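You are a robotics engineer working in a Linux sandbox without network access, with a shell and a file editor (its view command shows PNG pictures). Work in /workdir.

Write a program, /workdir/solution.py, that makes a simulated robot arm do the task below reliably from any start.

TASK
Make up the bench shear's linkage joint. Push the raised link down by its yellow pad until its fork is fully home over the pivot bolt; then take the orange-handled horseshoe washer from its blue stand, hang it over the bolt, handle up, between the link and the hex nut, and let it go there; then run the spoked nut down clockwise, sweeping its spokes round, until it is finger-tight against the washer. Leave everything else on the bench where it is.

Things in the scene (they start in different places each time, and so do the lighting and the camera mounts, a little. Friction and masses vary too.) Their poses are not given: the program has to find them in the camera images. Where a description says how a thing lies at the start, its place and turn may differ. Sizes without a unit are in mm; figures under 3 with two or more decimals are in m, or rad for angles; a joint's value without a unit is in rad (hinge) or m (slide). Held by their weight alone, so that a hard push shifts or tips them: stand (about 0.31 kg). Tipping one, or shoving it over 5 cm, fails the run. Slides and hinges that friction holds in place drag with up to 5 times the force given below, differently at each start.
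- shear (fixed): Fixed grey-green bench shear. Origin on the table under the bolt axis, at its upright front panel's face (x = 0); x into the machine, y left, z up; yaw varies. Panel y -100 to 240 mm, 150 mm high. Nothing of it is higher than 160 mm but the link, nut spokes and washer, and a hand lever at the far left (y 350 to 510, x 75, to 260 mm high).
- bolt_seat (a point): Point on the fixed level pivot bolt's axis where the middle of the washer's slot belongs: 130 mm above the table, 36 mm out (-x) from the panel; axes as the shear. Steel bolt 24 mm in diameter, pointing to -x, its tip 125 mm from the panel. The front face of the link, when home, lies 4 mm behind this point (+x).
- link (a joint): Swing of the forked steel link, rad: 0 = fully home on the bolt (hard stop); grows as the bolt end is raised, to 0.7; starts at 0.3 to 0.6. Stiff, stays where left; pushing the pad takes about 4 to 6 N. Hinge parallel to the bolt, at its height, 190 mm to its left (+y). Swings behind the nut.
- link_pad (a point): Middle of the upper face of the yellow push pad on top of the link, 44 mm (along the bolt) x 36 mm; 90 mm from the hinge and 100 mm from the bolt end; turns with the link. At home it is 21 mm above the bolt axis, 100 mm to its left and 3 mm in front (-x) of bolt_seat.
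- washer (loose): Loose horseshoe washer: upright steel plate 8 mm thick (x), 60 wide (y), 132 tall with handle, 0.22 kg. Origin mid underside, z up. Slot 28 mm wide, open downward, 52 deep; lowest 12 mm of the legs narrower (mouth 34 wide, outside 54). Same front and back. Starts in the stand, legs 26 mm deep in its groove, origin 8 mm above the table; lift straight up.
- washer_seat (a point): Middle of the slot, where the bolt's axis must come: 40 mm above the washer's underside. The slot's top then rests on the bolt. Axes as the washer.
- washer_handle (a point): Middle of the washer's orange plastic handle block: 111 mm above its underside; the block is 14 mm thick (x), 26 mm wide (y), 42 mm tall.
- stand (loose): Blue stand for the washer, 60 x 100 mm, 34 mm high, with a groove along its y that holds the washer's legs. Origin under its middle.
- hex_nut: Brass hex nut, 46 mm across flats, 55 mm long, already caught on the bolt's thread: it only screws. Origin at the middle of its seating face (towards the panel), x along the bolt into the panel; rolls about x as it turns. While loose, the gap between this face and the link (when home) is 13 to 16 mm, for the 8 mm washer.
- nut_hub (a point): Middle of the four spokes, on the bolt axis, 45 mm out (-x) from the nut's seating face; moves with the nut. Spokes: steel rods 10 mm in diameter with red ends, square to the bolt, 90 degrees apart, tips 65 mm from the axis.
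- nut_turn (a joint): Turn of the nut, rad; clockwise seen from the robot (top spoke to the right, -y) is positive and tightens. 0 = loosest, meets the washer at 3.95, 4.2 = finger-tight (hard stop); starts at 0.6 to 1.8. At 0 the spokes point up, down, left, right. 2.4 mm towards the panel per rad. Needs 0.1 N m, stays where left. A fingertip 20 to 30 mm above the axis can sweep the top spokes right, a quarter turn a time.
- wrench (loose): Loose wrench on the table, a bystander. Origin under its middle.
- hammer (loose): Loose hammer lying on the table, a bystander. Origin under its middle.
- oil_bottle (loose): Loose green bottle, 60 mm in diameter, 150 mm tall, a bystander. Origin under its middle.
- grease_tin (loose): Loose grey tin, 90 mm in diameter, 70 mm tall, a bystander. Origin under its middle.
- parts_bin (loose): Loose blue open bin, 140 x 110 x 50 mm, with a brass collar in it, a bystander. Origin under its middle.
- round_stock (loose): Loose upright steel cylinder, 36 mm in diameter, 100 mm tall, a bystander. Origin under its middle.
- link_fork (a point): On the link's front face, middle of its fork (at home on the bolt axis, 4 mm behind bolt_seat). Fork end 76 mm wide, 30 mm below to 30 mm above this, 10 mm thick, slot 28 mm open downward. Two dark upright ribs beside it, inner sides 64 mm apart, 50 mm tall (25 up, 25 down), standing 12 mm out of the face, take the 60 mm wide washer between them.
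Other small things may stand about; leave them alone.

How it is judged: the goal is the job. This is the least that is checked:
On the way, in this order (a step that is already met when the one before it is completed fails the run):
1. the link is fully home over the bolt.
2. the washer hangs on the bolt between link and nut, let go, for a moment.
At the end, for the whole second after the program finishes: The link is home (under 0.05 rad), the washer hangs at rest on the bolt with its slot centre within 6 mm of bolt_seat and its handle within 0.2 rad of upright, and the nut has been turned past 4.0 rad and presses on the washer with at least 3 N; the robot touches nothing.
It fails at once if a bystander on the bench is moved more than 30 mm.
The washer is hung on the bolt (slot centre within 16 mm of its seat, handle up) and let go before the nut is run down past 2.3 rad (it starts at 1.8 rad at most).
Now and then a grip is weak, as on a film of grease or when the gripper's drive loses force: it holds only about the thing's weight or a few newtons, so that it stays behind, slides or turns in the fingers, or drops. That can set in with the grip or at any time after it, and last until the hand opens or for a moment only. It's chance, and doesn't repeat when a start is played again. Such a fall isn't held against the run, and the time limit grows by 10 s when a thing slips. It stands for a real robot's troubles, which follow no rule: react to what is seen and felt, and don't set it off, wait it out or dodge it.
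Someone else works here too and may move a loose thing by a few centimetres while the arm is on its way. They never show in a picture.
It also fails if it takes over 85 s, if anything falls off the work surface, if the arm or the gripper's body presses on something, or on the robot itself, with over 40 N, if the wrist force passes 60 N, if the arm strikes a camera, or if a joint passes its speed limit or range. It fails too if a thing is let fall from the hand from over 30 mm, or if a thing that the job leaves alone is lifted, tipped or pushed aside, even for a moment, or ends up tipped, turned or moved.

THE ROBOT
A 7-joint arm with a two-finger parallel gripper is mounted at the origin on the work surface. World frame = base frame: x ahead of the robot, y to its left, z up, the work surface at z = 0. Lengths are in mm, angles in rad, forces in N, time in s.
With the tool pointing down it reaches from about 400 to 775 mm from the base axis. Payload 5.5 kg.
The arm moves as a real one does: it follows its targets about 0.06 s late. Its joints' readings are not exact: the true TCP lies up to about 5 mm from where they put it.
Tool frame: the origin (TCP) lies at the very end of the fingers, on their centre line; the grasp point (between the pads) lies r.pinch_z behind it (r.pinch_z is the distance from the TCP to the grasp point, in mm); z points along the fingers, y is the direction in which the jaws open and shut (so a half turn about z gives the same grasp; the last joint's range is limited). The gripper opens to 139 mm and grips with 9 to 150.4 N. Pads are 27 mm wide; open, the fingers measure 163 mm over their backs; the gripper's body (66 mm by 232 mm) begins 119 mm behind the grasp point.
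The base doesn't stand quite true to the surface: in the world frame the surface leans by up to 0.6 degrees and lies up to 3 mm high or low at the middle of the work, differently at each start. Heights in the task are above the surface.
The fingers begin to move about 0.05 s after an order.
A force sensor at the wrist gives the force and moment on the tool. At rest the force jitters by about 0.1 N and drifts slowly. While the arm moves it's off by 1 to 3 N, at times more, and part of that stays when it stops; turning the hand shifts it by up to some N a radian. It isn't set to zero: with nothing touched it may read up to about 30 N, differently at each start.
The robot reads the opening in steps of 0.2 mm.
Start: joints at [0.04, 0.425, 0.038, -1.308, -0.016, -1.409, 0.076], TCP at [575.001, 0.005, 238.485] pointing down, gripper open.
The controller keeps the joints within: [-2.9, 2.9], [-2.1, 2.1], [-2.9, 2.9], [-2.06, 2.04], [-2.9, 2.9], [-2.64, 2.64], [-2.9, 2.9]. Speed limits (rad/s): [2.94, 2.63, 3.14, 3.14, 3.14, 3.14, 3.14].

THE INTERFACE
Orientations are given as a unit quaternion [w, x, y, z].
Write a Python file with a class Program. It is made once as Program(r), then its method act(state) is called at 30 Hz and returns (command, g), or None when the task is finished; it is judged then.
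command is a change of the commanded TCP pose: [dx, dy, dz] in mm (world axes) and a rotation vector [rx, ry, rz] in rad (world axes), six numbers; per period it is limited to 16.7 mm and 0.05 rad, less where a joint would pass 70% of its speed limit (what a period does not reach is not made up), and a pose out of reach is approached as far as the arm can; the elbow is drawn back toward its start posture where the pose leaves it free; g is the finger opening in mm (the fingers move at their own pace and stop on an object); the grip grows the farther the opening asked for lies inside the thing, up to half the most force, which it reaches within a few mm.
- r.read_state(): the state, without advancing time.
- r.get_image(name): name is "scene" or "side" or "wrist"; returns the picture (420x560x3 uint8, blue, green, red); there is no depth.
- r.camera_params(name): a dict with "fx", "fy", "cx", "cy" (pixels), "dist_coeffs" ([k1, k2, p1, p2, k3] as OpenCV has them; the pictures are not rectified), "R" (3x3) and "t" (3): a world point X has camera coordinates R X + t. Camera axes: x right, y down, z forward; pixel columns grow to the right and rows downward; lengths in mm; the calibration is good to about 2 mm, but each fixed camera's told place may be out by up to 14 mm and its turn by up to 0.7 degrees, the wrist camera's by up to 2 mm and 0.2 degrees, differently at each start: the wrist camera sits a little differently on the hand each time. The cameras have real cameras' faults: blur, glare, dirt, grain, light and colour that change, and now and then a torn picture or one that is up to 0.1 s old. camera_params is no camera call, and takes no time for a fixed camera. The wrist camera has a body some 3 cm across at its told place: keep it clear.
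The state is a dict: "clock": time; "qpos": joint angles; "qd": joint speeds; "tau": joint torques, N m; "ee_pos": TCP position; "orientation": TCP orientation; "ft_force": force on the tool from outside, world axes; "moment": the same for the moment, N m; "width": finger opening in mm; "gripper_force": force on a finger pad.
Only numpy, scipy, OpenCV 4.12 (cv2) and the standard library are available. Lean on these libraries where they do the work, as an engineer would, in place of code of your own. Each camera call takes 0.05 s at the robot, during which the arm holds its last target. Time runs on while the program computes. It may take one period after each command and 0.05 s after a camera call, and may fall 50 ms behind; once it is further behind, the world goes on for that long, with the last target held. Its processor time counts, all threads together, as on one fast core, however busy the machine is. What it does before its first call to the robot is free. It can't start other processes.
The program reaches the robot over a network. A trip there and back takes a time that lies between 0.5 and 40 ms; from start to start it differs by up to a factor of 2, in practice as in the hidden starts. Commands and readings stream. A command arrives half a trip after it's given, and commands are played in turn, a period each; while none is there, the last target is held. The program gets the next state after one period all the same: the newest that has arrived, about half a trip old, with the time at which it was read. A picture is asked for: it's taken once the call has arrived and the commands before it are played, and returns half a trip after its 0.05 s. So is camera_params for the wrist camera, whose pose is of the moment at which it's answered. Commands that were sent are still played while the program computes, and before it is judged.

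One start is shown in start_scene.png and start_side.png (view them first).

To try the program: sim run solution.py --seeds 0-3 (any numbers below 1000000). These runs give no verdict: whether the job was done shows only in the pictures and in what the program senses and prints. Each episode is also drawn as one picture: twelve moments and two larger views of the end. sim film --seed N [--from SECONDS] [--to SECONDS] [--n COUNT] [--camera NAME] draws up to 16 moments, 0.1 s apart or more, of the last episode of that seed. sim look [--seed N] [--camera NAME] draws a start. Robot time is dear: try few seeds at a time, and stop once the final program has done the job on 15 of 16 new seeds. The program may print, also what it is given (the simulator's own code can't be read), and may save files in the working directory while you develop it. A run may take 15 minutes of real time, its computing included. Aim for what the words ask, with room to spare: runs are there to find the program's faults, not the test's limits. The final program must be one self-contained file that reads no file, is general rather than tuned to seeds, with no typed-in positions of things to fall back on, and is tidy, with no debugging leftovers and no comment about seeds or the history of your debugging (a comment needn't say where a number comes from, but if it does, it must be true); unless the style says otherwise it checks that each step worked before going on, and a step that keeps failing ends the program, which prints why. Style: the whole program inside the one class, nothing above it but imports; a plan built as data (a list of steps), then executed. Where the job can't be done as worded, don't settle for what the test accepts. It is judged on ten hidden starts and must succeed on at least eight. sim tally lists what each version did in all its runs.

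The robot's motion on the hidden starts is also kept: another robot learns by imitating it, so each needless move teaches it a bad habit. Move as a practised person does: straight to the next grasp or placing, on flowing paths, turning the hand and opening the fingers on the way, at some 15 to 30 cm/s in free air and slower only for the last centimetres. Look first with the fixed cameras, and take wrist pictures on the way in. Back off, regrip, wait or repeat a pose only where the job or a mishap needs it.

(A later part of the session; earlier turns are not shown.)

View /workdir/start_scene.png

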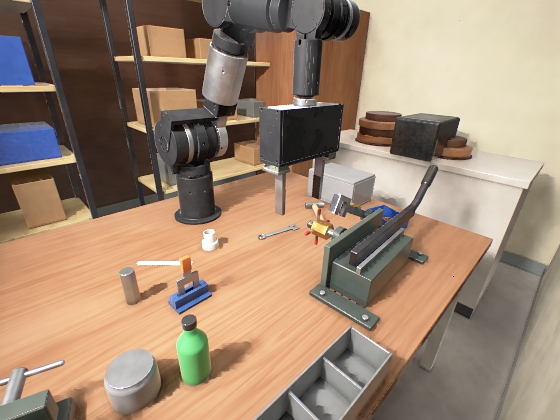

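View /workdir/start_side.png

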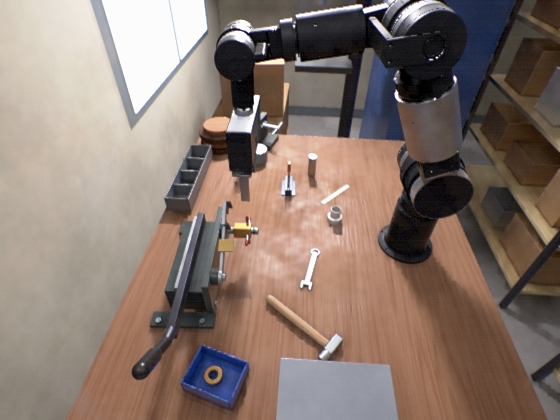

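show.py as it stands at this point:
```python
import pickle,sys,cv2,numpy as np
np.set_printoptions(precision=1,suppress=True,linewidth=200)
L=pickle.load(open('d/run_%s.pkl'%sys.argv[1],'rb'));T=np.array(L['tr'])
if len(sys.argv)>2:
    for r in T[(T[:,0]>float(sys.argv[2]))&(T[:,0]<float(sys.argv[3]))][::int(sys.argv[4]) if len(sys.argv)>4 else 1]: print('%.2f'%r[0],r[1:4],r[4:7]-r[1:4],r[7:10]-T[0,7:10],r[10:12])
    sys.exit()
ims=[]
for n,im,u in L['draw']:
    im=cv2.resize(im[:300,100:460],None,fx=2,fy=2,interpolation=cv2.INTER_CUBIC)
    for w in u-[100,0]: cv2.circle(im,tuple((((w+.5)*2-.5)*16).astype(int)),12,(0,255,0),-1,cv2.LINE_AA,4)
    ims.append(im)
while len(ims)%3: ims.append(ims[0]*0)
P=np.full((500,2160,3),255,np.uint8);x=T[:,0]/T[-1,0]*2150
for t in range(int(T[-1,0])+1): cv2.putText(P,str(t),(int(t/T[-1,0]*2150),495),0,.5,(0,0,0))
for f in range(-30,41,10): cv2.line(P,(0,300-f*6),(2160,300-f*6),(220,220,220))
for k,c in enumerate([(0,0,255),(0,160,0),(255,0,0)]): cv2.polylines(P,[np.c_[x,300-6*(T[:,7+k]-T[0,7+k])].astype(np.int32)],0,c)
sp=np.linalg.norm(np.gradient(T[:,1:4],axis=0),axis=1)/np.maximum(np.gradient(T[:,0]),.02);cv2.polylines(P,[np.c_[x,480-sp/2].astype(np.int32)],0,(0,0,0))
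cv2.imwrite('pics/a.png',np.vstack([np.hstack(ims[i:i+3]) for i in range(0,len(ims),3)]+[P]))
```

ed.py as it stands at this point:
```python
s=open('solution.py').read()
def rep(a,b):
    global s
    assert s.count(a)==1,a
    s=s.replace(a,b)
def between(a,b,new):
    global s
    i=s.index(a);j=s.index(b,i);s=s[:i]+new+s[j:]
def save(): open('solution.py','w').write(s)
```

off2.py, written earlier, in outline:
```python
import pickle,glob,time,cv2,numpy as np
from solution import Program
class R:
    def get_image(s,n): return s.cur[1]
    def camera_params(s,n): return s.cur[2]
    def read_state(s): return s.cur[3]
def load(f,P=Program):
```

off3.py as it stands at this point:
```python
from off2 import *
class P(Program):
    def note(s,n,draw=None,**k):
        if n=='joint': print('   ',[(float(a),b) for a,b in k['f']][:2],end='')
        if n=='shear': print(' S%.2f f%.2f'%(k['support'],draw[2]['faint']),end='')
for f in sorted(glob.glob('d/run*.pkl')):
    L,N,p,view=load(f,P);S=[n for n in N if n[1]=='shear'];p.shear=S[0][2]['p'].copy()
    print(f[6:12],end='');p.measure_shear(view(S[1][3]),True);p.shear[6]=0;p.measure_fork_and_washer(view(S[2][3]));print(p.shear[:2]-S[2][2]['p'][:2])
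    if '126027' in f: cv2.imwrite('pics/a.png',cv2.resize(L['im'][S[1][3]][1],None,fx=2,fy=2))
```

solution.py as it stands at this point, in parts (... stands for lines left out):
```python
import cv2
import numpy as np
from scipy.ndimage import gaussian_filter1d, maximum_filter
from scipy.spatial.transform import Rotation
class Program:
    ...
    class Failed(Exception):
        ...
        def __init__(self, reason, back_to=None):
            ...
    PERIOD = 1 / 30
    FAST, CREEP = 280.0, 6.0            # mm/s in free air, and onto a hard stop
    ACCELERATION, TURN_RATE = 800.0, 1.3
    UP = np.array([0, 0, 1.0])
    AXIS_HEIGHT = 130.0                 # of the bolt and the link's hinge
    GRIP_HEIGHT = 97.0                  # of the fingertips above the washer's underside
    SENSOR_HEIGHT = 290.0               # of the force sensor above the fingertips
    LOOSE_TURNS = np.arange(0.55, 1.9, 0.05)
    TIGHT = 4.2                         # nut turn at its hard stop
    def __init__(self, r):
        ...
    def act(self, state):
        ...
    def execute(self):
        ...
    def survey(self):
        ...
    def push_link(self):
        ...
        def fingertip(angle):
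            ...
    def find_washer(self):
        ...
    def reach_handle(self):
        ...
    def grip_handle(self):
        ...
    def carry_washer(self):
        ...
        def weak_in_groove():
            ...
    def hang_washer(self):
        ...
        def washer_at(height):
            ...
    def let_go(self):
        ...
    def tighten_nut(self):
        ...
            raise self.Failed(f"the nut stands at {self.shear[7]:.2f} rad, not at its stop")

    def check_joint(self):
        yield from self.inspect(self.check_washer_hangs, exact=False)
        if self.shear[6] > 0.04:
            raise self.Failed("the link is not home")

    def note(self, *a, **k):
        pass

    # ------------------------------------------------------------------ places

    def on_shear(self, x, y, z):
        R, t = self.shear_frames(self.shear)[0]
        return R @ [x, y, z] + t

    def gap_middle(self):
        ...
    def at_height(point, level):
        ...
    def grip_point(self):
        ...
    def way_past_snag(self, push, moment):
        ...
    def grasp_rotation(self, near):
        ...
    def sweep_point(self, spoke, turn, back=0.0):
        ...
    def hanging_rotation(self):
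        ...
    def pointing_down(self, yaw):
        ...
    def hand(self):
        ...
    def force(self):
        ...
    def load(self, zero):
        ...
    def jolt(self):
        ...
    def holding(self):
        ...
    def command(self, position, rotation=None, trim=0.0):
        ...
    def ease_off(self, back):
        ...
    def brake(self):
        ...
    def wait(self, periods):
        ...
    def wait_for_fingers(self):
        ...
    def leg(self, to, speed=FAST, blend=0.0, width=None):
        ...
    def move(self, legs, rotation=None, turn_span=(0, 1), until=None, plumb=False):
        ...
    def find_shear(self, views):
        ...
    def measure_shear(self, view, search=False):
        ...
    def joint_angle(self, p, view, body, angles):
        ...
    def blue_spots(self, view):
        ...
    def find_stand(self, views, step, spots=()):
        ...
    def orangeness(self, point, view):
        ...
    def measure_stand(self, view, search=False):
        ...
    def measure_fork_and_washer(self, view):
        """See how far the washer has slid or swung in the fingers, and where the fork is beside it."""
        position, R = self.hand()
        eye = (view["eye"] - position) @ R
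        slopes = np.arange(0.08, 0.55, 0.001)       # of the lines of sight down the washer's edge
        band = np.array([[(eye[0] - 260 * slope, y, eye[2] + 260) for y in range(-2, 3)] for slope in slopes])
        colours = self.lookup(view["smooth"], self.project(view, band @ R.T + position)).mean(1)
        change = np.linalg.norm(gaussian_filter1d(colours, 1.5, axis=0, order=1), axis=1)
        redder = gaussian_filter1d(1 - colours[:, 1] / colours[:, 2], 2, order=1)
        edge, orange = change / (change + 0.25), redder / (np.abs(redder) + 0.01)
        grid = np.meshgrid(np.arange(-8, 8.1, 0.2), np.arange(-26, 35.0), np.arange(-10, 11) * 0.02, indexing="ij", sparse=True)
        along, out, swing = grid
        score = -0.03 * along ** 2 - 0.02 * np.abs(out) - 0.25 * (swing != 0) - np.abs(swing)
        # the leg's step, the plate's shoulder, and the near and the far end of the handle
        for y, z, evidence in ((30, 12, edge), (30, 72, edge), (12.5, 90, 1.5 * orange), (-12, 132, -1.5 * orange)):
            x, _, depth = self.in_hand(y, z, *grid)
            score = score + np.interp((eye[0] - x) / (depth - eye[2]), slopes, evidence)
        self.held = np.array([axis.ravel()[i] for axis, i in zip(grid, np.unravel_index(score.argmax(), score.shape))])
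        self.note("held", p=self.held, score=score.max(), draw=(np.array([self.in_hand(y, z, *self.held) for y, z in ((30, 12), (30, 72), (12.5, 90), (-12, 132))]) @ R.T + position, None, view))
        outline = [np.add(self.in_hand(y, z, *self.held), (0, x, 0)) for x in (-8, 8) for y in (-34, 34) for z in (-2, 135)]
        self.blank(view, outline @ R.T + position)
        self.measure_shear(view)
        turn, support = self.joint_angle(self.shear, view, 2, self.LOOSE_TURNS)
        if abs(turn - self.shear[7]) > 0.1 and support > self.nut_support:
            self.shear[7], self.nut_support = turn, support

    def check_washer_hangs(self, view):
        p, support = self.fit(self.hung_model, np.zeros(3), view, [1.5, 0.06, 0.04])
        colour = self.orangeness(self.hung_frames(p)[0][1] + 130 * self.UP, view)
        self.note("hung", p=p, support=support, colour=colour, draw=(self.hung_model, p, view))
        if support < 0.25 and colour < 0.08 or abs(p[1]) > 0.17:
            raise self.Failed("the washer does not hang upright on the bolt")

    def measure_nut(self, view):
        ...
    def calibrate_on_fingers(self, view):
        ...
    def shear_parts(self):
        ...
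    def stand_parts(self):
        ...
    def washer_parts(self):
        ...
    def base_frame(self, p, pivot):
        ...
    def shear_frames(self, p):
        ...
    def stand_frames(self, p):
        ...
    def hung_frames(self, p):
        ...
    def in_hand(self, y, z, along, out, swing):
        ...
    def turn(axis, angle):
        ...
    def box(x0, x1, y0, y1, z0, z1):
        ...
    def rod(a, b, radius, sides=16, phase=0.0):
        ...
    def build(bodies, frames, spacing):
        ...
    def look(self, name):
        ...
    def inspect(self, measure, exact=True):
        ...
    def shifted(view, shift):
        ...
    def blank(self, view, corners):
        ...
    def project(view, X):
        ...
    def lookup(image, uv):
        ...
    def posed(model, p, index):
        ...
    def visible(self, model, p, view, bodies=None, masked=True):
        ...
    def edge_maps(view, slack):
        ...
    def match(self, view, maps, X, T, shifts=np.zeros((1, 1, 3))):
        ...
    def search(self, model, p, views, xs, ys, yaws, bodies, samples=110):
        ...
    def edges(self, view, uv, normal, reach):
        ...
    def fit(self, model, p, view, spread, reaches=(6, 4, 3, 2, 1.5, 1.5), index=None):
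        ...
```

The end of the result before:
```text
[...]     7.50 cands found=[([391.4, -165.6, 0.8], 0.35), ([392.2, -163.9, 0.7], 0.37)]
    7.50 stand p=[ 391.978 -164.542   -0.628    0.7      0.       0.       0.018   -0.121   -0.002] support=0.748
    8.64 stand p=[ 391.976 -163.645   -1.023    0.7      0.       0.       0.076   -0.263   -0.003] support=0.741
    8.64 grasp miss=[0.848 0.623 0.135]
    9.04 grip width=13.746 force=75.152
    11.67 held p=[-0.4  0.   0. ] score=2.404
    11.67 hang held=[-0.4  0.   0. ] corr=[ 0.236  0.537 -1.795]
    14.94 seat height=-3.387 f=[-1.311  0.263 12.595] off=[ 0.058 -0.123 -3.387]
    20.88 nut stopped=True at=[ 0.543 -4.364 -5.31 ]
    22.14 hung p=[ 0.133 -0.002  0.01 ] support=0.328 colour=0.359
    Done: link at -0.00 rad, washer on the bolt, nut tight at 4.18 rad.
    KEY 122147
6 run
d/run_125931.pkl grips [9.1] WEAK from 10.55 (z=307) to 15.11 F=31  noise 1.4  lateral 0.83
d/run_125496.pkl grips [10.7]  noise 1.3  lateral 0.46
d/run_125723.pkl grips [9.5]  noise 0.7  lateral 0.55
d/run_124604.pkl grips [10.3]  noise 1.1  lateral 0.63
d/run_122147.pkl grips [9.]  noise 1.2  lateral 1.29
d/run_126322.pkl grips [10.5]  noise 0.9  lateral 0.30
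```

```bash
cd /workdir; python3 show.py 124604
```

View /workdir/pics/a.png

View /workdir/pics/film_36_23.png

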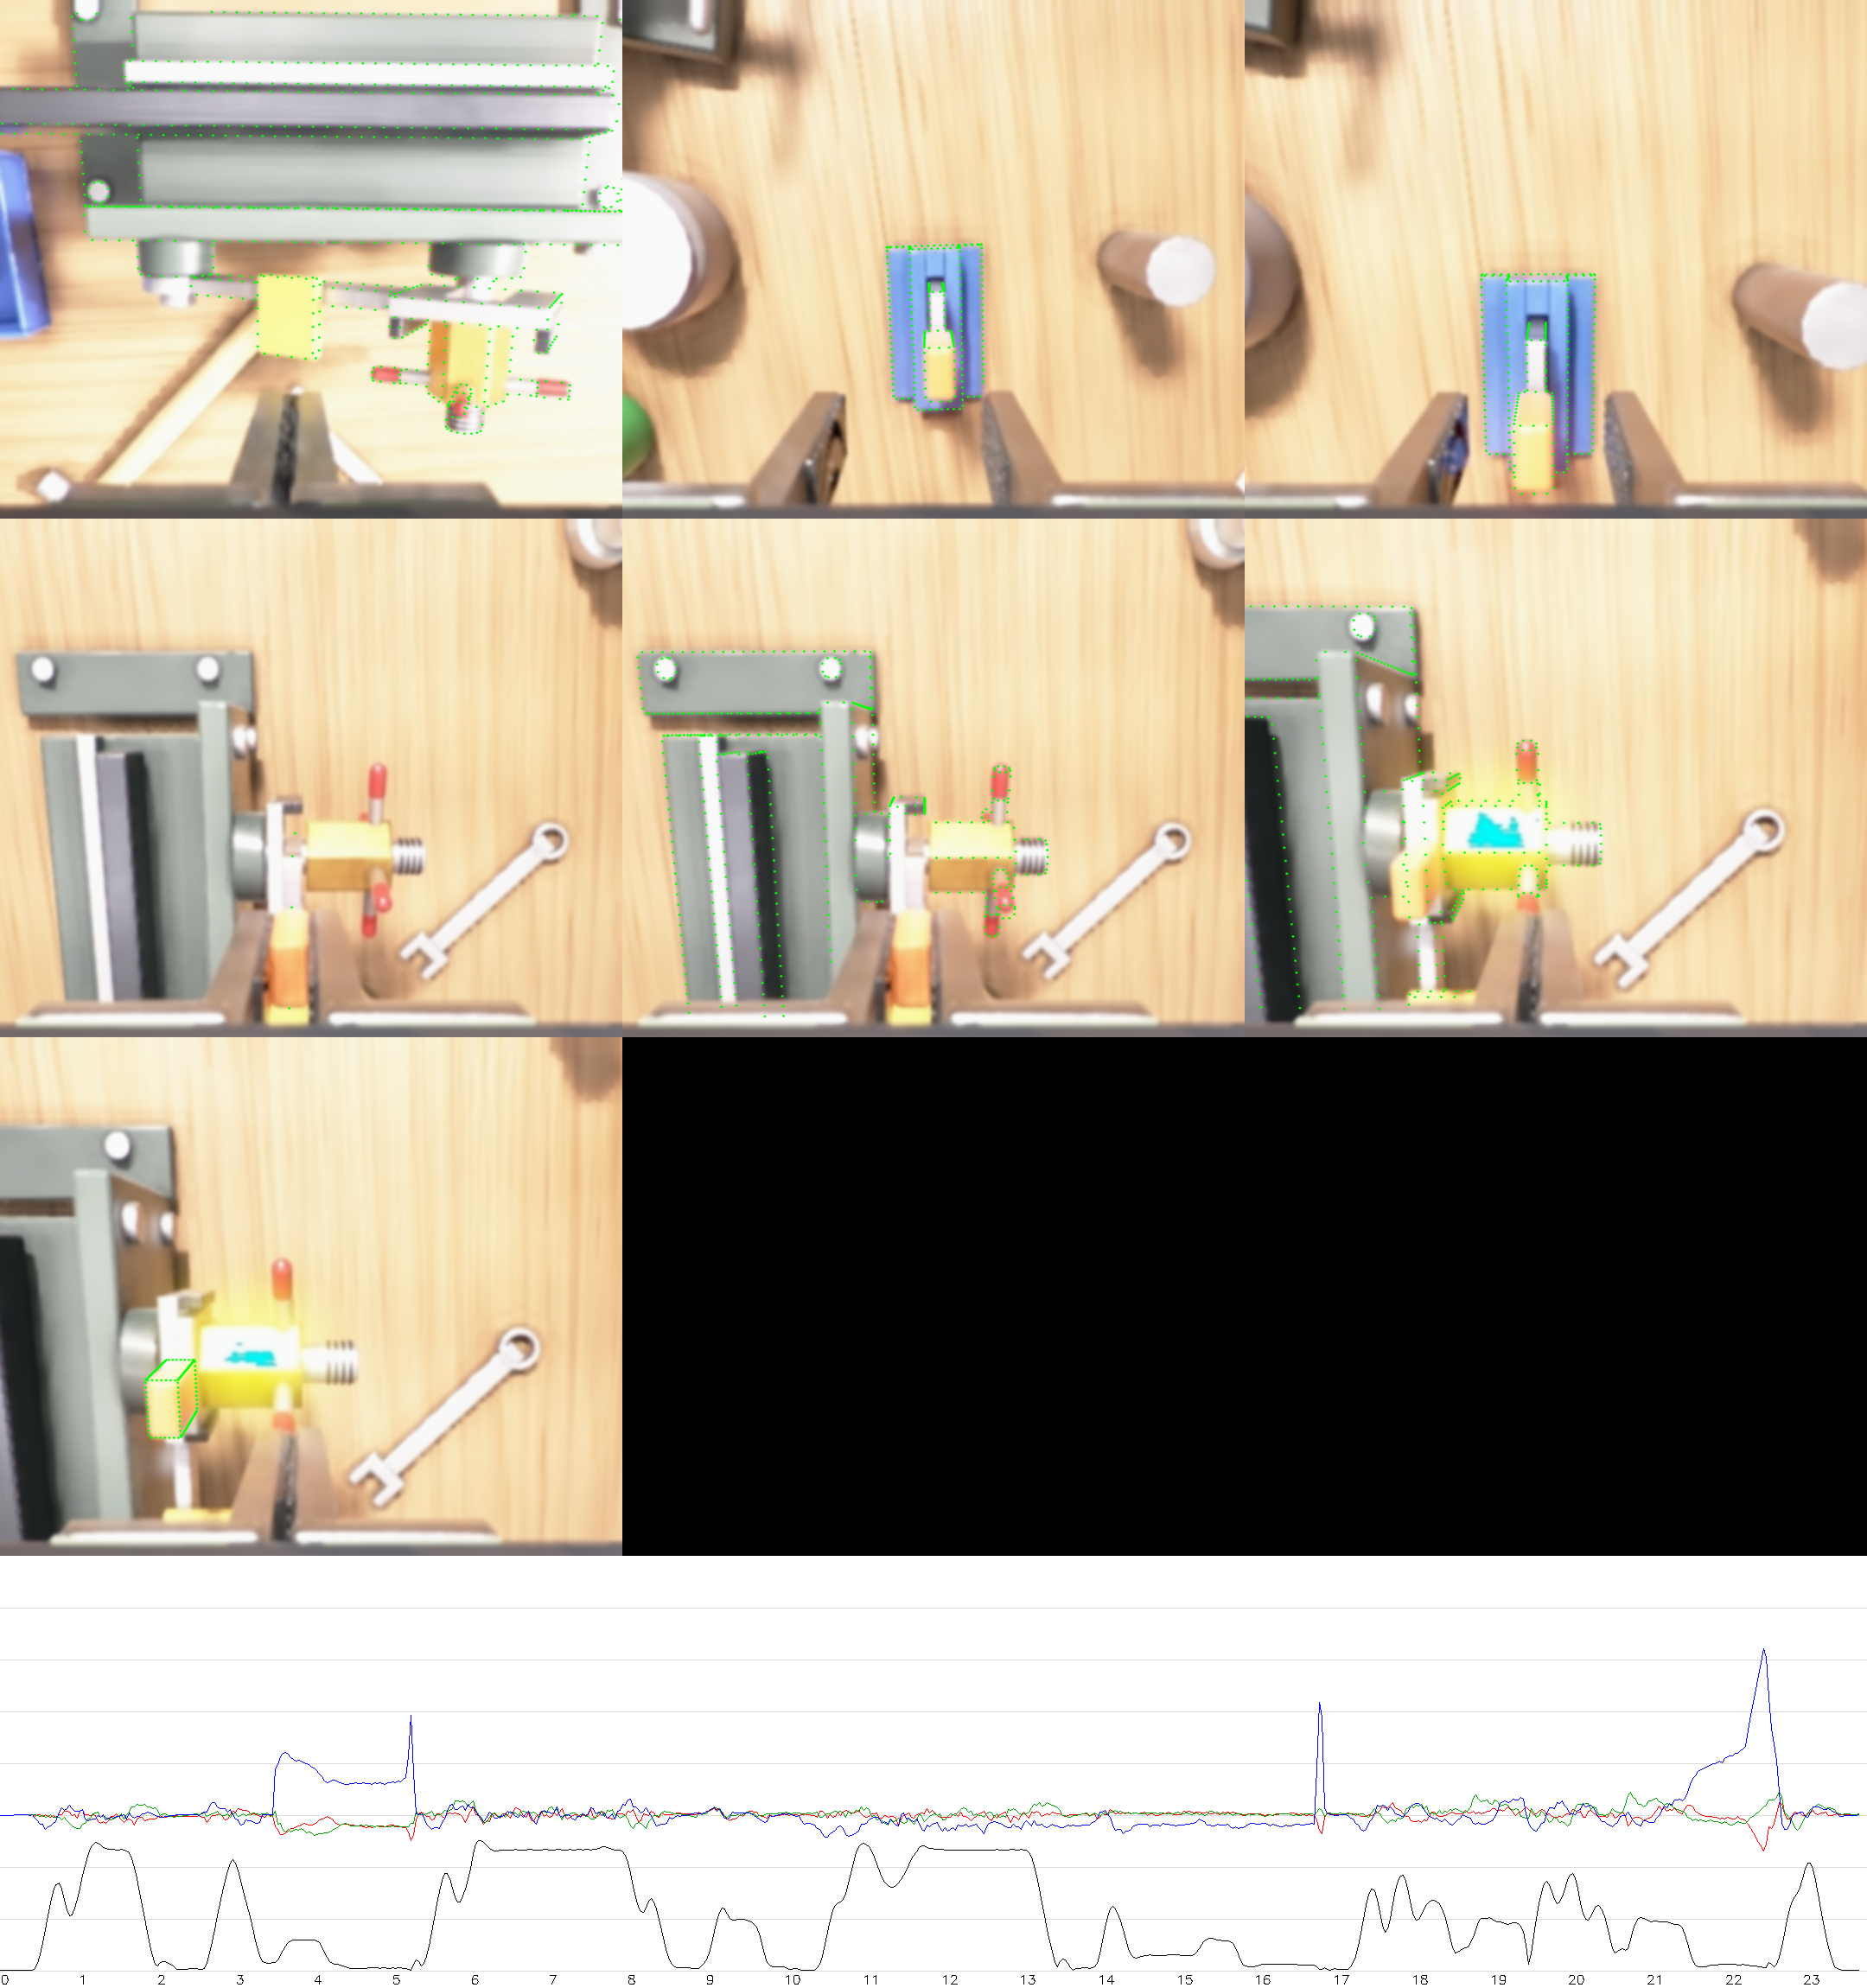

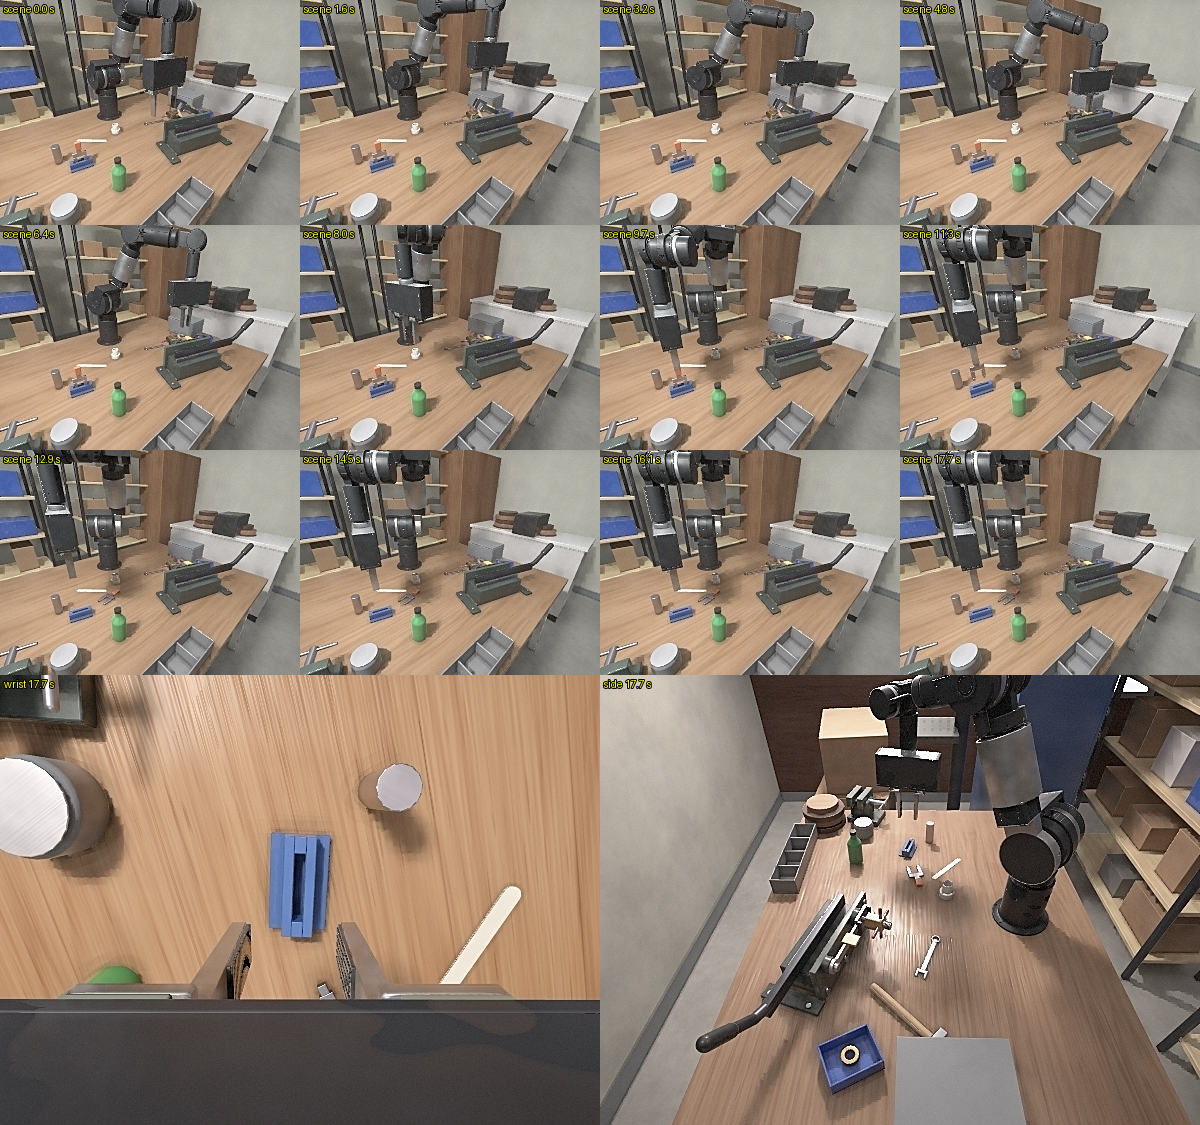

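```bash
cd /workdir; python3 - <<'E'
from ed import *
between("        redder = gauss","        grid = np","""        blue, green, red = colours.T
        warmer, yellower = (gaussian_filter1d(ratio, 2, order=1) for ratio in (-(blue + green) / (2 * red), green / red))
        edge, near_end, far_end = (cue / (np.abs(cue) + half) for cue, half in ((change, 0.25), (warmer, 0.012), (yellower, 0.01)))
""")
rep("1.5 * orange), (-12, 132, -1.5 * orange))","1.5 * near_end), (-12, 132, 1.5 * far_end))")
rep("if support < 0.25 and colour < 0.08","if support < 0.2 and colour < 0.08")
save()
E
cat > off3.py <<'E'
from off2 import *
class P(Program):
    def note(s,n,draw=None,**k):
        if n=='held': print(k['p'],round(k['score'],2))
for f in sorted(glob.glob('d/run*.pkl')):
    L,N,p,view=load(f,P);H=[n for n in N if n[1]=='held']
    if not H: continue
    p.shear=[m for m in N if m[1]=='shear' and m[3]==H[0][3]][0][2]['p'].copy();p.nut_support=1
    print(f[6:12],H[0][2]['p'],end='  ');p.measure_fork_and_washer(view(H[0][3]))
E
OMP_NUM_THREADS=1 python3 off3.py; cp solution.py with_notes.py; python3 - <<'E'
import re
s=open('solution.py').read()
s=re.sub(r'(?m)^ *self\.note\(.*\n','',s).replace('''    def note(self, *a, **k):
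        pass

''','')
open('solution.py','w').write(s)
E
sed -n 1,520p solution.py; awk 'length>130' solution.py
```

```text
122147 [-0.4  0.   0. ]  [-0.4  0.   0. ] 2.43
123845 [-0.   -0.3  -0.06  0.  ]  [0.6 1.  0. ] 2.42
123976 [-0.02 -2.89  0.25 -0.  ]  [-0.4  0.   0. ] 2.62
124149 [-0.03 -0.98  0.02  0.  ]  [0. 1. 0.] 2.9
124428 [ 0.01 -2.07  0.38  0.  ]  [-0.4  0.   0. ] 2.88
124604 [0.2 1.  0. ]  [-0.2  2.   0. ] 1.72
124618 [-0.2  6.   0. ]  [-0.2  6.   0. ] 2.64
125054 [-0.4  6.   0. ]  [-0.4  6.   0. ] 1.42
125324 [0.13 0.21 0.13 0.  ]  [0. 3. 0.] 2.08
125496 [ 0.2 -2.   0. ]  [ 0.4 -3.   0. ] 2.6
125525 [ 0.01  0.14 -8.06  0.  ]  [-0.8 -1.   0. ] 2.5
125534 [0. 0. 0.]  [0. 0. 0.] 3.0
125723 [0.2 0.  0. ]  [0.2 0.  0. ] 2.68
125931 [0.2 0.  0. ]  [0. 0. 0.] 2.29
125940 [-0.6  0.   0. ]  [-0.6  0.   0. ] 2.63
126027 [-0.8  0.   0. ]  [-0.8  0.   0. ] 2.65
126138 [-0.05  0.78  0.18  0.  ]  [0.6 8.  0. ] 2.35
126218 [ 0.   -0.28  0.23 -0.  ]  [-1.4  9.   0. ] 2.51
126314 [-0.02 -0.05 -0.14  0.  ]  [0.6 1.  0. ] 2.29
126322 [-0.2  2.   0. ]  [-0.2  2.   0. ] 2.4
126341 [ 0.03 -0.76 -0.19  0.  ]  [-0.8  0.   0. ] 2.57
126584 [ 0.4 -1.   0. ]  [ 0.4 -1.   0. ] 2.5
126696 [ 0.03  0.04  0.14 -0.  ]  [0. 4. 0.] 2.56
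126775 [ 0.2 -3.   0. ]  [-0.2 -2.   0. ] 2.72
126980 [ 0.   9.  -0.1]  [ 0.   9.  -0.1] 2.49
127202 [0.2 0.  0. ]  [0.2 0.  0. ] 2.73
127339 [-0.2  1.   0. ]  [-0.2  1.   0. ] 2.74
127742 [ 0.03  0.37 -7.01 -0.  ]  [0.4 0.  0. ] 2.65
import cv2
import numpy as np
from scipy.ndimage import gaussian_filter1d, maximum_filter
from scipy.spatial.transform import Rotation


class Program:
    """Makes up the shear's linkage joint: link home, washer on the bolt, nut tight.

    Things are found by fitting the edges of simple solid models to the pictures. Each step of the plan is a
    generator of commands that ends by checking its own result. Lengths in mm, angles in rad, forces in N.
    """

    class Failed(Exception):
        """A step did not have its effect; `back_to` overrides the step at which the plan resumes."""

        def __init__(self, reason, back_to=None):
            super().__init__(reason)
            self.back_to = back_to

    PERIOD = 1 / 30
    FAST, CREEP = 280.0, 6.0            # mm/s in free air, and onto a hard stop
    ACCELERATION, TURN_RATE = 800.0, 1.3
    UP = np.array([0, 0, 1.0])
    AXIS_HEIGHT = 130.0                 # of the bolt and the link's hinge
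    GRIP_HEIGHT = 97.0                  # of the fingertips above the washer's underside
    SENSOR_HEIGHT = 290.0               # of the force sensor above the fingertips
    LOOSE_TURNS = np.arange(0.55, 1.9, 0.05)
    TIGHT = 4.2                         # nut turn at its hard stop

    def __init__(self, r):
        cv2.setNumThreads(1)
        self.r = r
        self.shear_model = self.build(self.shear_parts(), self.shear_frames, 8)
        self.stand_model = self.build([self.stand_parts(), self.washer_parts()], self.stand_frames, 4)
        self.hung_model = self.build([self.washer_parts()[-1:]], self.hung_frames, 2)
        self.lenses, self.camera_shift = {}, np.zeros(3)
        self.shear = self.stand = self.held = self.felt_height = self.nut_support = None
        self.nudges, self.stand_seen, self.seat_felt = [], False, False
        self.state, self.recent = None, []
        self.position = self.rotation = self.opening = None     # as commanded
        self.last_step = np.zeros(3)
        self.plan = [
            # name, action, step to go back to when it fails, tries
            ("survey", self.survey, "survey", 4),
            ("push link", self.push_link, "push link", 3),
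            ("find washer", self.find_washer, "find washer", 3),
            ("reach handle", self.reach_handle, "reach handle", 3),
            ("grip handle", self.grip_handle, "reach handle", 4),
            ("carry washer", self.carry_washer, "reach handle", 5),
            ("hang washer", self.hang_washer, "hang washer", 5),
            ("let go", self.let_go, "let go", 2),
            ("tighten nut", self.tighten_nut, "tighten nut", 3),
            ("check joint", self.check_joint, "check joint", 2),
        ]
        self.commands = self.execute()

    def act(self, state):
        self.state = state
        self.recent = self.recent[-4:] + [state]
        if self.position is None:
            self.position, self.rotation = self.hand()
            self.opening = float(state["width"])
        return next(self.commands, None)

    def execute(self):
        names = [step[0] for step in self.plan]
        failures = dict.fromkeys(names, 0)
        at = 0
        while at < len(self.plan):
            name, action, back_to, tries = self.plan[at]
            try:
                yield from action()
                at += 1
            except self.Failed as reason:
                failures[name] += 1
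                print(f"{name}: {reason}")
                if failures[name] >= tries:
                    print(f"Giving up: '{name}' failed {tries} times.")
                    return
                at = names.index(reason.back_to or back_to)
        print(f"Done: link at {self.shear[6]:.2f} rad, washer on the bolt, nut tight at {self.shear[7]:.2f} rad.")

    # ------------------------------------------------------------------ steps

    def survey(self):
        """Find the shear and the washer's stand with the fixed cameras."""
        views = [self.look("scene"), self.look("side")]
        self.shear = self.find_shear(views)
        self.stand, score = self.find_stand(views, 6.0)
        self.stand_seen = score > 0.22
        yield from ()

    def push_link(self):
        """Push the pad along its arc with the shut fingertips until the link meets its stop."""
        def fingertip(angle):
            return self.on_shear(-41, 201 - 100 * np.cos(angle) + 21 * np.sin(angle),
                                 self.AXIS_HEIGHT + 100 * np.sin(angle) + 21 * np.cos(angle))

        above_fork = self.on_shear(-72, 115, 300)
        yield from self.move([self.leg(self.at_height(self.position, above_fork), blend=30), self.leg(above_fork, width=0)],
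                             self.pointing_down(self.shear[3]), turn_span=(0.3, 1))
        yield from self.wait_for_fingers()
        yield from self.inspect(lambda view: self.measure_shear(self.calibrate_on_fingers(view), search=True))

        zero, start, home = self.force(), max(self.shear[6], 0.1), fingertip(0)[2]
        legs = [self.leg(fingertip(start) + 25 * self.UP, blend=15), self.leg(fingertip(start) + 6 * self.UP, 140),
                self.leg(fingertip(start - 0.02), 30)]
        legs += [self.leg(fingertip(angle), 70) for angle in np.linspace(start - 0.025, 0.075, 8)]
        legs += [self.leg(fingertip(0.04), 18), self.leg(fingertip(-0.08), self.CREEP)]
        stopped = yield from self.move(legs, self.pointing_down(self.shear[3]), turn_span=(0, 0.5), until=lambda: (
            self.load(zero) > 48 or self.state["ee_pos"][2] < home + 8 and self.jolt()[2] > 4))
        height = self.state["ee_pos"][2] - home
        yield from self.ease_off(self.UP)
        if not stopped or abs(height) > 6:
            raise self.Failed(f"the link did not meet its stop (fingertips {height:.0f} mm above its home)")
        self.felt_height = self.shear[2] = self.shear[2] + height
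        self.shear[6] = 0

    def find_washer(self):
        """Look again with the fixed cameras, unless the first look showed the washer well."""
        if not self.stand_seen:
            yield from self.wait(3)
            self.stand, score = self.find_stand([self.look("scene"), self.look("side")], 6.0)
            if score < 0.12:
                raise self.Failed("the washer's stand is not to be seen")
        self.stand_seen = False

    def reach_handle(self):
        """Bring the open fingers down either side of the handle's flat faces."""
        hover = self.grip_point() + 72 * self.UP
        far = np.linalg.norm((hover - self.position)[:2]) > 50
        clear = np.array([0, 0, max(self.position[2], 235)]) if far else hover
        self.opening = self.opening if far else 54
        legs = [self.leg(self.at_height(self.position, clear), blend=50),
                self.leg(self.at_height(hover, clear), blend=50, width=54), self.leg(hover)]
        halfway = self.pointing_down(self.shear[3] - np.pi / 4)      # between pushing the link and hanging the washer
        yield from self.move(legs, self.grasp_rotation(halfway if far else self.rotation), turn_span=(0.08, 0.95))
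        yield from self.inspect(lambda view: self.measure_stand(view, search=True))

        grip, zero = self.grip_point(), self.force()
        blocked = yield from self.move([self.leg(grip + 48 * self.UP, blend=12), self.leg(grip, 110)],
                                       self.grasp_rotation(self.rotation), turn_span=(0, 0.5), plumb=True,
                                       until=lambda: (self.force() - zero)[2] > 7)
        if blocked:
            yield from self.ease_off(3 * self.UP)
            raise self.Failed("a finger came down on something")

    def grip_handle(self):
        yield from self.inspect(self.measure_stand, exact=False)
        miss = self.grip_point() - self.state["ee_pos"]
        if np.linalg.norm(miss[:2]) > 5:
            raise self.Failed("the handle is not between the fingers")
        self.opening = 0
        yield from self.wait_for_fingers()
        if not self.holding():
            raise self.Failed(f"the fingers shut to {self.state['width']:.0f} mm, not on the handle")
        self.held, self.nudges = np.zeros(3), []

    def carry_washer(self):
        """Lift the washer straight out of its stand and bring it over the gap between link and nut."""
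        hover = self.on_shear(self.gap_middle(), 0, self.AXIS_HEIGHT + 80 + self.GRIP_HEIGHT)
        legs = [self.leg(self.position + 28 * self.UP, 130), self.leg(self.at_height(self.position, hover), blend=80),
                self.leg(hover)]
        start = self.position

        def weak_in_groove():
            return self.state["gripper_force"] < 45 and self.state["ee_pos"][2] < start[2] + 12

        cut_short = yield from self.move(legs, self.hanging_rotation(), turn_span=(0.17, 0.95),
                                         until=lambda: weak_in_groove() or not self.holding())
        if not cut_short:
            return
        if self.holding():
            self.opening = 34
            yield from self.ease_off(0.0)
            yield from self.wait_for_fingers()
            yield from self.move([self.leg(start)])
            raise self.Failed("the grip is weak", back_to="grip handle")
        yield from self.brake()
        if np.linalg.norm(self.position - hover) > 15:
            raise self.Failed("the washer slipped out of the fingers")

    def hang_washer(self):
        """Lower the washer between the ribs until it rests on the bolt."""
        if not self.holding():
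            return
        yield from self.inspect(self.measure_fork_and_washer)
        rotation, (x, y) = self.hanging_rotation(), sum(self.nudges, np.zeros(2))
        underside = rotation @ self.in_hand(0, 0, *self.held)

        def washer_at(height):
            """TCP for the washer's slot this far above its seat."""
            return self.on_shear(self.gap_middle() + x, y, self.AXIS_HEIGHT - 40 + height) - underside

        now, zero, zero_moment = self.position[2] - washer_at(0)[2], self.force(), np.array(self.state["moment"])
        legs = [self.leg(washer_at(min(now, 95)), 150, blend=8)]
        legs += [self.leg(washer_at(height), speed) for height, speed in ((79, 120), (48, 35), (13, 70), (-9, 14)) if height < now]
        fork_top = washer_at(76)[2]
        touched = yield from self.move(legs, rotation, turn_span=(0, 0.15), plumb=True, until=lambda: (
            (self.force() - zero)[2] > (7 if self.state["ee_pos"][2] > fork_top else 3.5) or not self.holding()))
        height = self.state["ee_pos"][2] - washer_at(0)[2]
        push, moment = self.force() - zero, 1000 * (self.state["moment"] - zero_moment)
        caught, self.seat_felt = height > 14 and self.holding(), touched and abs(height) < 7 and self.holding()
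        yield from self.ease_off((2 if caught else 0.3) * self.UP)
        if caught:
            self.nudges.append(self.way_past_snag(push, moment))
            yield from self.move([self.leg(self.at_height(self.position, washer_at(max(82, height + 8))), 100)])
            raise self.Failed(f"the washer caught {height:.0f} mm above its seat")

    def let_go(self):
        """Open the fingers; unless the washer was felt to land on the bolt, see that it hangs there."""
        self.opening = 34
        yield from self.wait_for_fingers()
        if self.state["width"] < 25:
            raise self.Failed("the fingers did not open")
        if not self.seat_felt:
            yield from self.inspect(self.check_washer_hangs)

    def tighten_nut(self):
        """Sweep the spokes over the top, one after the other, until the nut meets its stop."""
        over_handle, over_spokes = self.on_shear(0, 0, 240), self.on_shear(0, 0, 212)
        turn, clear = min(self.shear[7], self.TIGHT - 0.2), over_handle
        legs = [self.leg(self.at_height(self.position, over_handle), blend=15)]
        for spoke in range(min(int((turn + 1.1) / (np.pi / 2)), 2), 3):
            last = spoke == 2
            end = self.TIGHT - 0.08 if last else spoke * np.pi / 2 + 1.1
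            behind = self.sweep_point(spoke, turn, back=9)
            legs += [self.leg(self.at_height(behind, clear), blend=22, width=0), self.leg(behind, 150, blend=6),
                     self.leg(self.sweep_point(spoke, turn + 0.03), 45)]
            legs += [self.leg(self.sweep_point(spoke, angle), 110) for angle in np.linspace(turn, end, 16)[1:] if angle > turn + 0.03]
            if not last:
                legs += [self.leg(self.at_height(self.sweep_point(spoke, end, back=14), over_spokes), blend=25)]
            turn, clear = end - 0.05, over_spokes
        legs += [self.leg(self.sweep_point(2, self.TIGHT + beyond), 14) for beyond in (0, 0.1, 0.2, 0.3)]
        zero = self.force()
        stopped = yield from self.move(legs, until=lambda: self.load(zero) > 28)
        yield from self.ease_off(-self.last_step / (np.linalg.norm(self.last_step) + 1e-9))
        yield from self.move([self.leg(self.position + 25 * self.UP, blend=12), self.leg(self.on_shear(-90, 20, 240))])
        yield from self.inspect(self.measure_nut)
        if not stopped or self.shear[7] < self.TIGHT - 0.15:
            raise self.Failed(f"the nut stands at {self.shear[7]:.2f} rad, not at its stop")

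    def check_joint(self):
        yield from self.inspect(self.check_washer_hangs, exact=False)
        if self.shear[6] > 0.04:
            raise self.Failed("the link is not home")

    # ------------------------------------------------------------------ places

    def on_shear(self, x, y, z):
        R, t = self.shear_frames(self.shear)[0]
        return R @ [x, y, z] + t

    def gap_middle(self):
        """Shear x of the middle of the gap between the link and the nut."""
< truncated lines 285-314 >
...) + 5.5 * np.sin(lean)
        return self.on_shear(-85 - 2.4 * (3.95 - turn), 13.5 - right + back, self.AXIS_HEIGHT + up)

    def hanging_rotation(self):
        """The hand's rotation that holds the washer upright and square to the bolt."""
        return self.pointing_down(self.shear[3] - np.pi / 2) @ self.turn(1, -self.held[2])

    def pointing_down(self, yaw):
        return self.turn(2, yaw) @ np.diag([1.0, -1, -1])

    # ------------------------------------------------------------------ motion

    def hand(self):
        return np.array(self.state["ee_pos"], float), Rotation.from_quat(self.state["orientation"], scalar_first=True).as_matrix()

    def force(self):
        return np.array(self.state["ft_force"], float)

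    def load(self, zero):
        return np.linalg.norm(self.force() - zero)

    def jolt(self):
        """Change of the force over the last few periods."""
        return self.force() - self.recent[0]["ft_force"]

    def holding(self):
        return 11 < self.state["width"] < 18

    def command(self, position, rotation=None, trim=0.0):
        """The command for a new target; `trim` is added without counting as a change of target."""
        rotation = self.rotation if rotation is None else rotation
        change = np.r_[position - self.position + trim, Rotation.from_matrix(rotation @ self.rotation.T).as_rotvec()]
        self.last_step, self.position, self.rotation = position - self.position, np.array(position), rotation
        return change, float(self.opening)

    def ease_off(self, back):
        """Take the load off a contact at once."""
        yield self.command(self.state["ee_pos"] + back)

    def brake(self):
        while np.linalg.norm(self.last_step) > 0.5:
            yield self.command(self.position + 0.65 * self.last_step)

    def wait(self, periods):
        for _ in range(periods):
            yield self.command(self.position)

    def wait_for_fingers(self):
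        """Until the fingers have reached their opening or have stopped on something."""
        widths = []
        while len(widths) < 60 and abs(self.state["width"] - self.opening) > 1.5:
            widths.append(self.state["width"])
            if len(widths) > 7 and np.ptp(widths[-3:]) < 0.3:
                return
            yield from self.wait(1)

    def leg(self, to, speed=FAST, blend=0.0, width=None):
        """Part of a path: `blend` rounds the corner at its end, `width` is ordered at its start."""
        return dict(to=np.array(to, float), speed=speed, blend=blend, width=width)

    def move(self, legs, rotation=None, turn_span=(0, 1), until=None, plumb=False):
        """Follow the legs in one flowing motion, turning the hand over `turn_span` of the way.
        With `plumb`, sideways lag is trimmed away. Returns whether `until` cut it short."""
        corners = [self.position] + [leg["to"] for leg in legs]
        points, owner = [self.position], [0]
        for i, leg in enumerate(legs):
            before, corner, after = corners[i], corners[i + 1], corners[min(i + 2, len(legs))]
            ends = [corner + (p - corner) * min(0.5, leg["blend"] / (np.linalg.norm(p - corner) + 1e-9)) for p in (before, after)]
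            for u in np.linspace(0, 1, 13):
                points.append((1 - u) ** 2 * ends[0] + 2 * u * (1 - u) * corner + u ** 2 * ends[1])
                owner.append(min(i + (u > 0.5), len(legs) - 1))
        points = np.array(points)
        along = np.r_[0, np.cumsum(np.linalg.norm(np.diff(points, axis=0), axis=1) + 1e-6)]
        s = np.linspace(0, along[-1], int(along[-1] * 2) + 8)
        path = np.array([np.interp(s, along, p) for p in points.T]).T
        owner = np.array(owner)[np.searchsorted(along, s).clip(0, len(along) - 1)]

        first = self.rotation
        swing = Rotation.from_matrix((first if rotation is None else rotation) @ first.T).as_rotvec()
        turned = np.interp(s / s[-1], turn_span, (0, 1))
        bend = np.linalg.norm(gaussian_filter1d(np.gradient(path, s, axis=0), 6, axis=0, order=1, mode="nearest"), axis=1) / s[1]
        speed = np.minimum.reduce([np.array([leg["speed"] for leg in legs])[owner], np.sqrt(self.ACCELERATION / (bend + 1e-9)),
                                   self.TURN_RATE / (np.gradient(turned, s) * np.linalg.norm(swing) + 1e-9)])
        speed[[0, -1]] = 0
        gain = 2 * self.ACCELERATION * s
        speed = np.sqrt(np.minimum(np.minimum.accumulate(speed ** 2 - gain) + gain,
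                                   np.minimum.accumulate((speed ** 2 + gain)[::-1])[::-1] - gain).clip(0))
        times = np.r_[0, np.cumsum(2 * s[1] / (speed[1:] + speed[:-1] + 1e-9))]
        ticks = np.arange(-1, times[-1] / self.PERIOD + 3) * self.PERIOD
        progress = gaussian_filter1d(np.interp(ticks, times, np.arange(len(s))), 1.0, mode="nearest", radius=2)
        angles = gaussian_filter1d(np.interp(progress, np.arange(len(s)), turned), 1.5, mode="nearest", radius=3)
        angles[-1] = 1

        targets = np.array([np.interp(progress, np.arange(len(s)), p) for p in path.T]).T
        for n, (target, angle) in enumerate(zip(targets, angles)):
            if until is not None and until():
                return True
            width = legs[owner[int(progress[n])]]["width"]
            self.opening = self.opening if width is None else width
            due = targets[max(n - 3, 0)]
            steady = plumb and np.linalg.norm((target - due)[:2]) < 2
            trim = 0.15 * steady * (due - self.state["ee_pos"]).clip(-2, 2) * [1, 1, 0]
            yield self.command(target, cv2.Rodrigues(swing * angle)[0] @ first, trim)
        return False

    # ------------------------------------------------------------------ finding things

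    def find_shear(self, views):
        xs, ys, yaws = np.arange(420, 860, 14.0), np.arange(-350, 351, 14.0), np.arange(-0.96, 1, 0.06)
        p = np.array([0, 0, 0, 0, 0, 0, 0.45, 1.2])
        p, score = self.search(self.shear_model, p, views, xs, ys, yaws, bodies=1)
        if score < 0.08:
            raise self.Failed("the shear is not to be seen")
        return p

    def measure_shear(self, view, search=False):
        """Refine the shear's pose in a wrist picture; with `search`, from a rough pose and unknown joints."""
        p, model = self.shear, self.shear_model
        if search:
            near, yaws = np.arange(-44, 45, 4.0), p[3] + np.arange(-0.125, 0.13, 0.025)
            p = self.search(model, p, [view], p[0] + near, p[1] + near, yaws, bodies=1, samples=250)[0]
            p = self.fit(model, p, view, [10, 10, 3, 0.05, 0.005, 0.005, 0, 0], reaches=(5, 3, 2))[0]
            p[6] = self.joint_angle(p, view, 1, np.arange(0, 0.66, 0.025))[0]
            p[7], self.nut_support = self.joint_angle(p, view, 2, self.LOOSE_TURNS)
        p, support = self.fit(model, p, view, [5, 5, 3, 0.02, 0.005, 0.005, 0.02, 0.05], reaches=(5, 3, 2, 1.5, 1.5))
        if support < 0.3:
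            raise self.Failed("the shear is not clear in the wrist picture")
        if self.felt_height is not None:
            p[2] = self.felt_height
        self.shear = p

    def joint_angle(self, p, view, body, angles):
        """The angle of the link (body 1) or the nut (body 2) and its support: the best matches are fitted and compared."""
        model, maps, spread = self.shear_model, self.edge_maps(view, 3), np.array([0.7, 0.7, 1, 0, 0, 0, 0, 0])
        spread[5 + body] = 2 * (angles[1] - angles[0])
        poses = np.tile(p, (len(angles), 1))
        poses[:, 5 + body] = angles
        seen = [self.visible(model, q, view, [body]) for q in poses[np.arange(2, len(poses) + 2, 5).clip(0, len(poses) - 1)]]
        scores = np.array([(self.match(view, maps, *self.posed(model, q, seen[k // 5])) * model["weight"][seen[k // 5]]).sum()
                           for k, q in enumerate(poses)])
        peaks = np.flatnonzero(scores == maximum_filter(scores, 5))
        fits = [self.fit(model, q, view, spread, (2.5, 1.5, 1.5), self.visible(model, q, view, [body]))
                for q in poses[peaks[np.argsort(-scores[peaks])[:3]]]]
        best, support = max(fits, key=lambda item: item[1])
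        return best[5 + body], support

    def blue_spots(self, view):
        """Places on the table where a blue patch of about the stand's size is seen."""
        blue, green, red = cv2.split(view["smooth"])
        mask = ((blue - red > 0.1 * blue) & (blue > 1.03 * green) & (view["free"] > 0)).astype(np.uint8)
        _, _, stats, centres = cv2.connectedComponentsWithStats(cv2.morphologyEx(mask, cv2.MORPH_CLOSE, np.ones((5, 5))))
        spots = []
        for area, centre in zip(stats[1:, cv2.CC_STAT_AREA], centres[1:]):
            ray = np.linalg.solve(view["P"][:, :3], np.r_[centre, 1])
            depth = (20 - view["eye"][2]) / ray[2]
            spot = view["eye"] + depth * ray
            if depth > 0 and 600 < area * (depth / view["focal"]) ** 2 < 10000 and spot[0] > 150 and np.hypot(*spot[:2]) < 850:
                spots.append((area, spot))
        return [spot for _, spot in sorted(spots, key=lambda item: -item[0])[:3]]

    def find_stand(self, views, step, spots=()):
        """The pose and score of the best match of stand and handle, near the blue spots and any given ones."""
        spots = list(spots)
        for spot in (spot for view in views for spot in self.blue_spots(view)):
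            if all(np.linalg.norm((spot - other)[:2]) > 3 * step for other in spots):
                spots.append(spot)
        near, yaws, found = np.arange(-6, 7) * step, np.arange(-1.55, 1.6, 0.1), [(None, 0.0)]
        for x, y, _ in spots:
            p, score = self.search(self.stand_model, np.zeros(9), views, x + near, y + near, yaws, bodies=2)
            colour = [self.orangeness(p[:3] + 122 * self.UP, view) for view in views]
            found.append((p, score + np.clip(colour, 0, 0.25).mean() / 2))
        return max(found, key=lambda item: item[1])

    def orangeness(self, point, view):
        """How much more orange than the bench round about the picture is at this point."""
        blue, green, red = cv2.split(view["smooth"])
        orange = cv2.blur((2 * red - green - blue) / red, (3, 3))
        near, around = (cv2.getRectSubPix(orange, (size, size), tuple(self.project(view, point))) for size in (11, 101))
        return float(near.max() - np.percentile(around, 70))

    def measure_stand(self, view, search=False):
        """Refine the pose of stand and washer in a wrist picture; with `search`, wherever they are in it."""
        p = self.find_stand([view], 4.0, [self.stand[:3]])[0] if search else self.stand
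        p, support = self.fit(self.stand_model, p, view, [5, 5, 3, 0.1, 0, 0, 0.5, 1, 0.02])
        if support < 0.35:
            raise self.Failed("the stand is not clear in the wrist picture", back_to="find washer")
        self.stand = p
        handle = self.project(view, self.stand_frames(p)[1][1][None] + 122 * self.UP)
        blue, _, red = self.lookup(view["smooth"], handle)[0]
        if blue > red and self.lookup(view["free"], handle)[0]:
            raise self.Failed("the washer is no longer upright in its stand, and cannot be taken from anywhere else",
                              back_to="find washer")

    def measure_fork_and_washer(self, view):
        """See how far the washer has slid or swung in the fingers, and where the fork is beside it."""
        position, R = self.hand()
        eye = (view["eye"] - position) @ R
        slopes = np.arange(0.08, 0.55, 0.001)       # of the lines of sight down the washer's edge
        band = np.array([[(eye[0] - 260 * slope, y, eye[2] + 260) for y in range(-2, 3)] for slope in slopes])
        colours = self.lookup(view["smooth"], self.project(view, band @ R.T + position)).mean(1)
        change = np.linalg.norm(gaussian_filter1d(colours, 1.5, axis=0, order=1), axis=1)
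        blue, green, red = colours.T
        warmer, yellower = (gaussian_filter1d(ratio, 2, order=1) for ratio in (-(blue + green) / (2 * red), green / red))
        edge, near_end, far_end = (cue / (np.abs(cue) + half) for cue, half in ((change, 0.25), (warmer, 0.012), (yellower, 0.01)))
        grid = np.meshgrid(np.arange(-8, 8.1, 0.2), np.arange(-26, 35.0), np.arange(-10, 11) * 0.02, indexing="ij", sparse=True)
        along, out, swing = grid
        score = -0.03 * along ** 2 - 0.02 * np.abs(out) - 0.25 * (swing != 0) - np.abs(swing)
        # the leg's step, the plate's shoulder, and the near and the far end of the handle
        for y, z, evidence in ((30, 12, edge), (30, 72, edge), (12.5, 90, 1.5 * near_end), (-12, 132, 1.5 * far_end)):
            x, _, depth = self.in_hand(y, z, *grid)
            score = score + np.interp((eye[0] - x) / (depth - eye[2]), slopes, evidence)
        self.held = np.array([axis.ravel()[i] for axis, i in zip(grid, np.unravel_index(score.argmax(), score.shape))])
        outline = [np.add(self.in_hand(y, z, *self.held), (0, x, 0)) for x in (-8, 8) for y in (-34, 34) for z in (-2, 135)]
        self.blank(view, outline @ R.T + position)
        self.measure_shear(view)
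        turn, support = self.joint_angle(self.shear, view, 2, self.LOOSE_TURNS)
        if abs(turn - self.shear[7]) > 0.1 and support > self.nut_support:
            self.shear[7], self.nut_support = turn, support

    def check_washer_hangs(self, view):
        p, support = self.fit(self.hung_model, np.zeros(3), view, [1.5, 0.06, 0.04])
        colour = self.orangeness(self.hung_frames(p)[0][1] + 130 * self.UP, view)
        if support < 0.2 and colour < 0.08 or abs(p[1]) > 0.17:
            raise self.Failed("the washer does not hang upright on the bolt")

    def measure_nut(self, view):
        self.shear[7] = self.joint_angle(self.shear, view, 2, np.arange(self.shear[7] - 0.3, self.TIGHT + 0.1, 0.05))[0]
        self.measure_shear(view)

    def calibrate_on_fingers(self, view):
        """Correct the wrist camera's place on the hand by where it sees the shut fingertips."""
        position, R = self.hand()
        rows = [((13.5, y, 0), (0, 1, 0)) for y in (5, 6, 7, 8, 9)] + [((13.5, 12, z), (0, 0, 1)) for z in range(-40, -5, 3)]
        point, tangent = np.array(rows, float).transpose(1, 0, 2)
        model = dict(point=np.vstack([point, point * [1, -1, 1]]), tangent=np.vstack([tangent, tangent]),
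        legs += [self.leg(washer_at(height), speed) for height, speed in ((79, 120), (48, 35), (13, 70), (-9, 14)) if height < now]
            legs += [self.leg(self.sweep_point(spoke, angle), 110) for angle in np.linspace(turn, end, 16)[1:] if angle > turn + 0.03]
        edge, near_end, far_end = (cue / (np.abs(cue) + half) for cue, half in ((change, 0.25), (warmer, 0.012), (yellower, 0.01)))
            maps = cv2.initUndistortRectifyMap(K, np.asarray(cam["dist_coeffs"], float), None, K, image.shape[1::-1], cv2.CV_16SC2)
        u, v, w = ((X @ row[:3] + row[3]).astype(np.float32) + (shifts @ row[:3]).astype(np.float32)[..., None] for row in view["P"])
```

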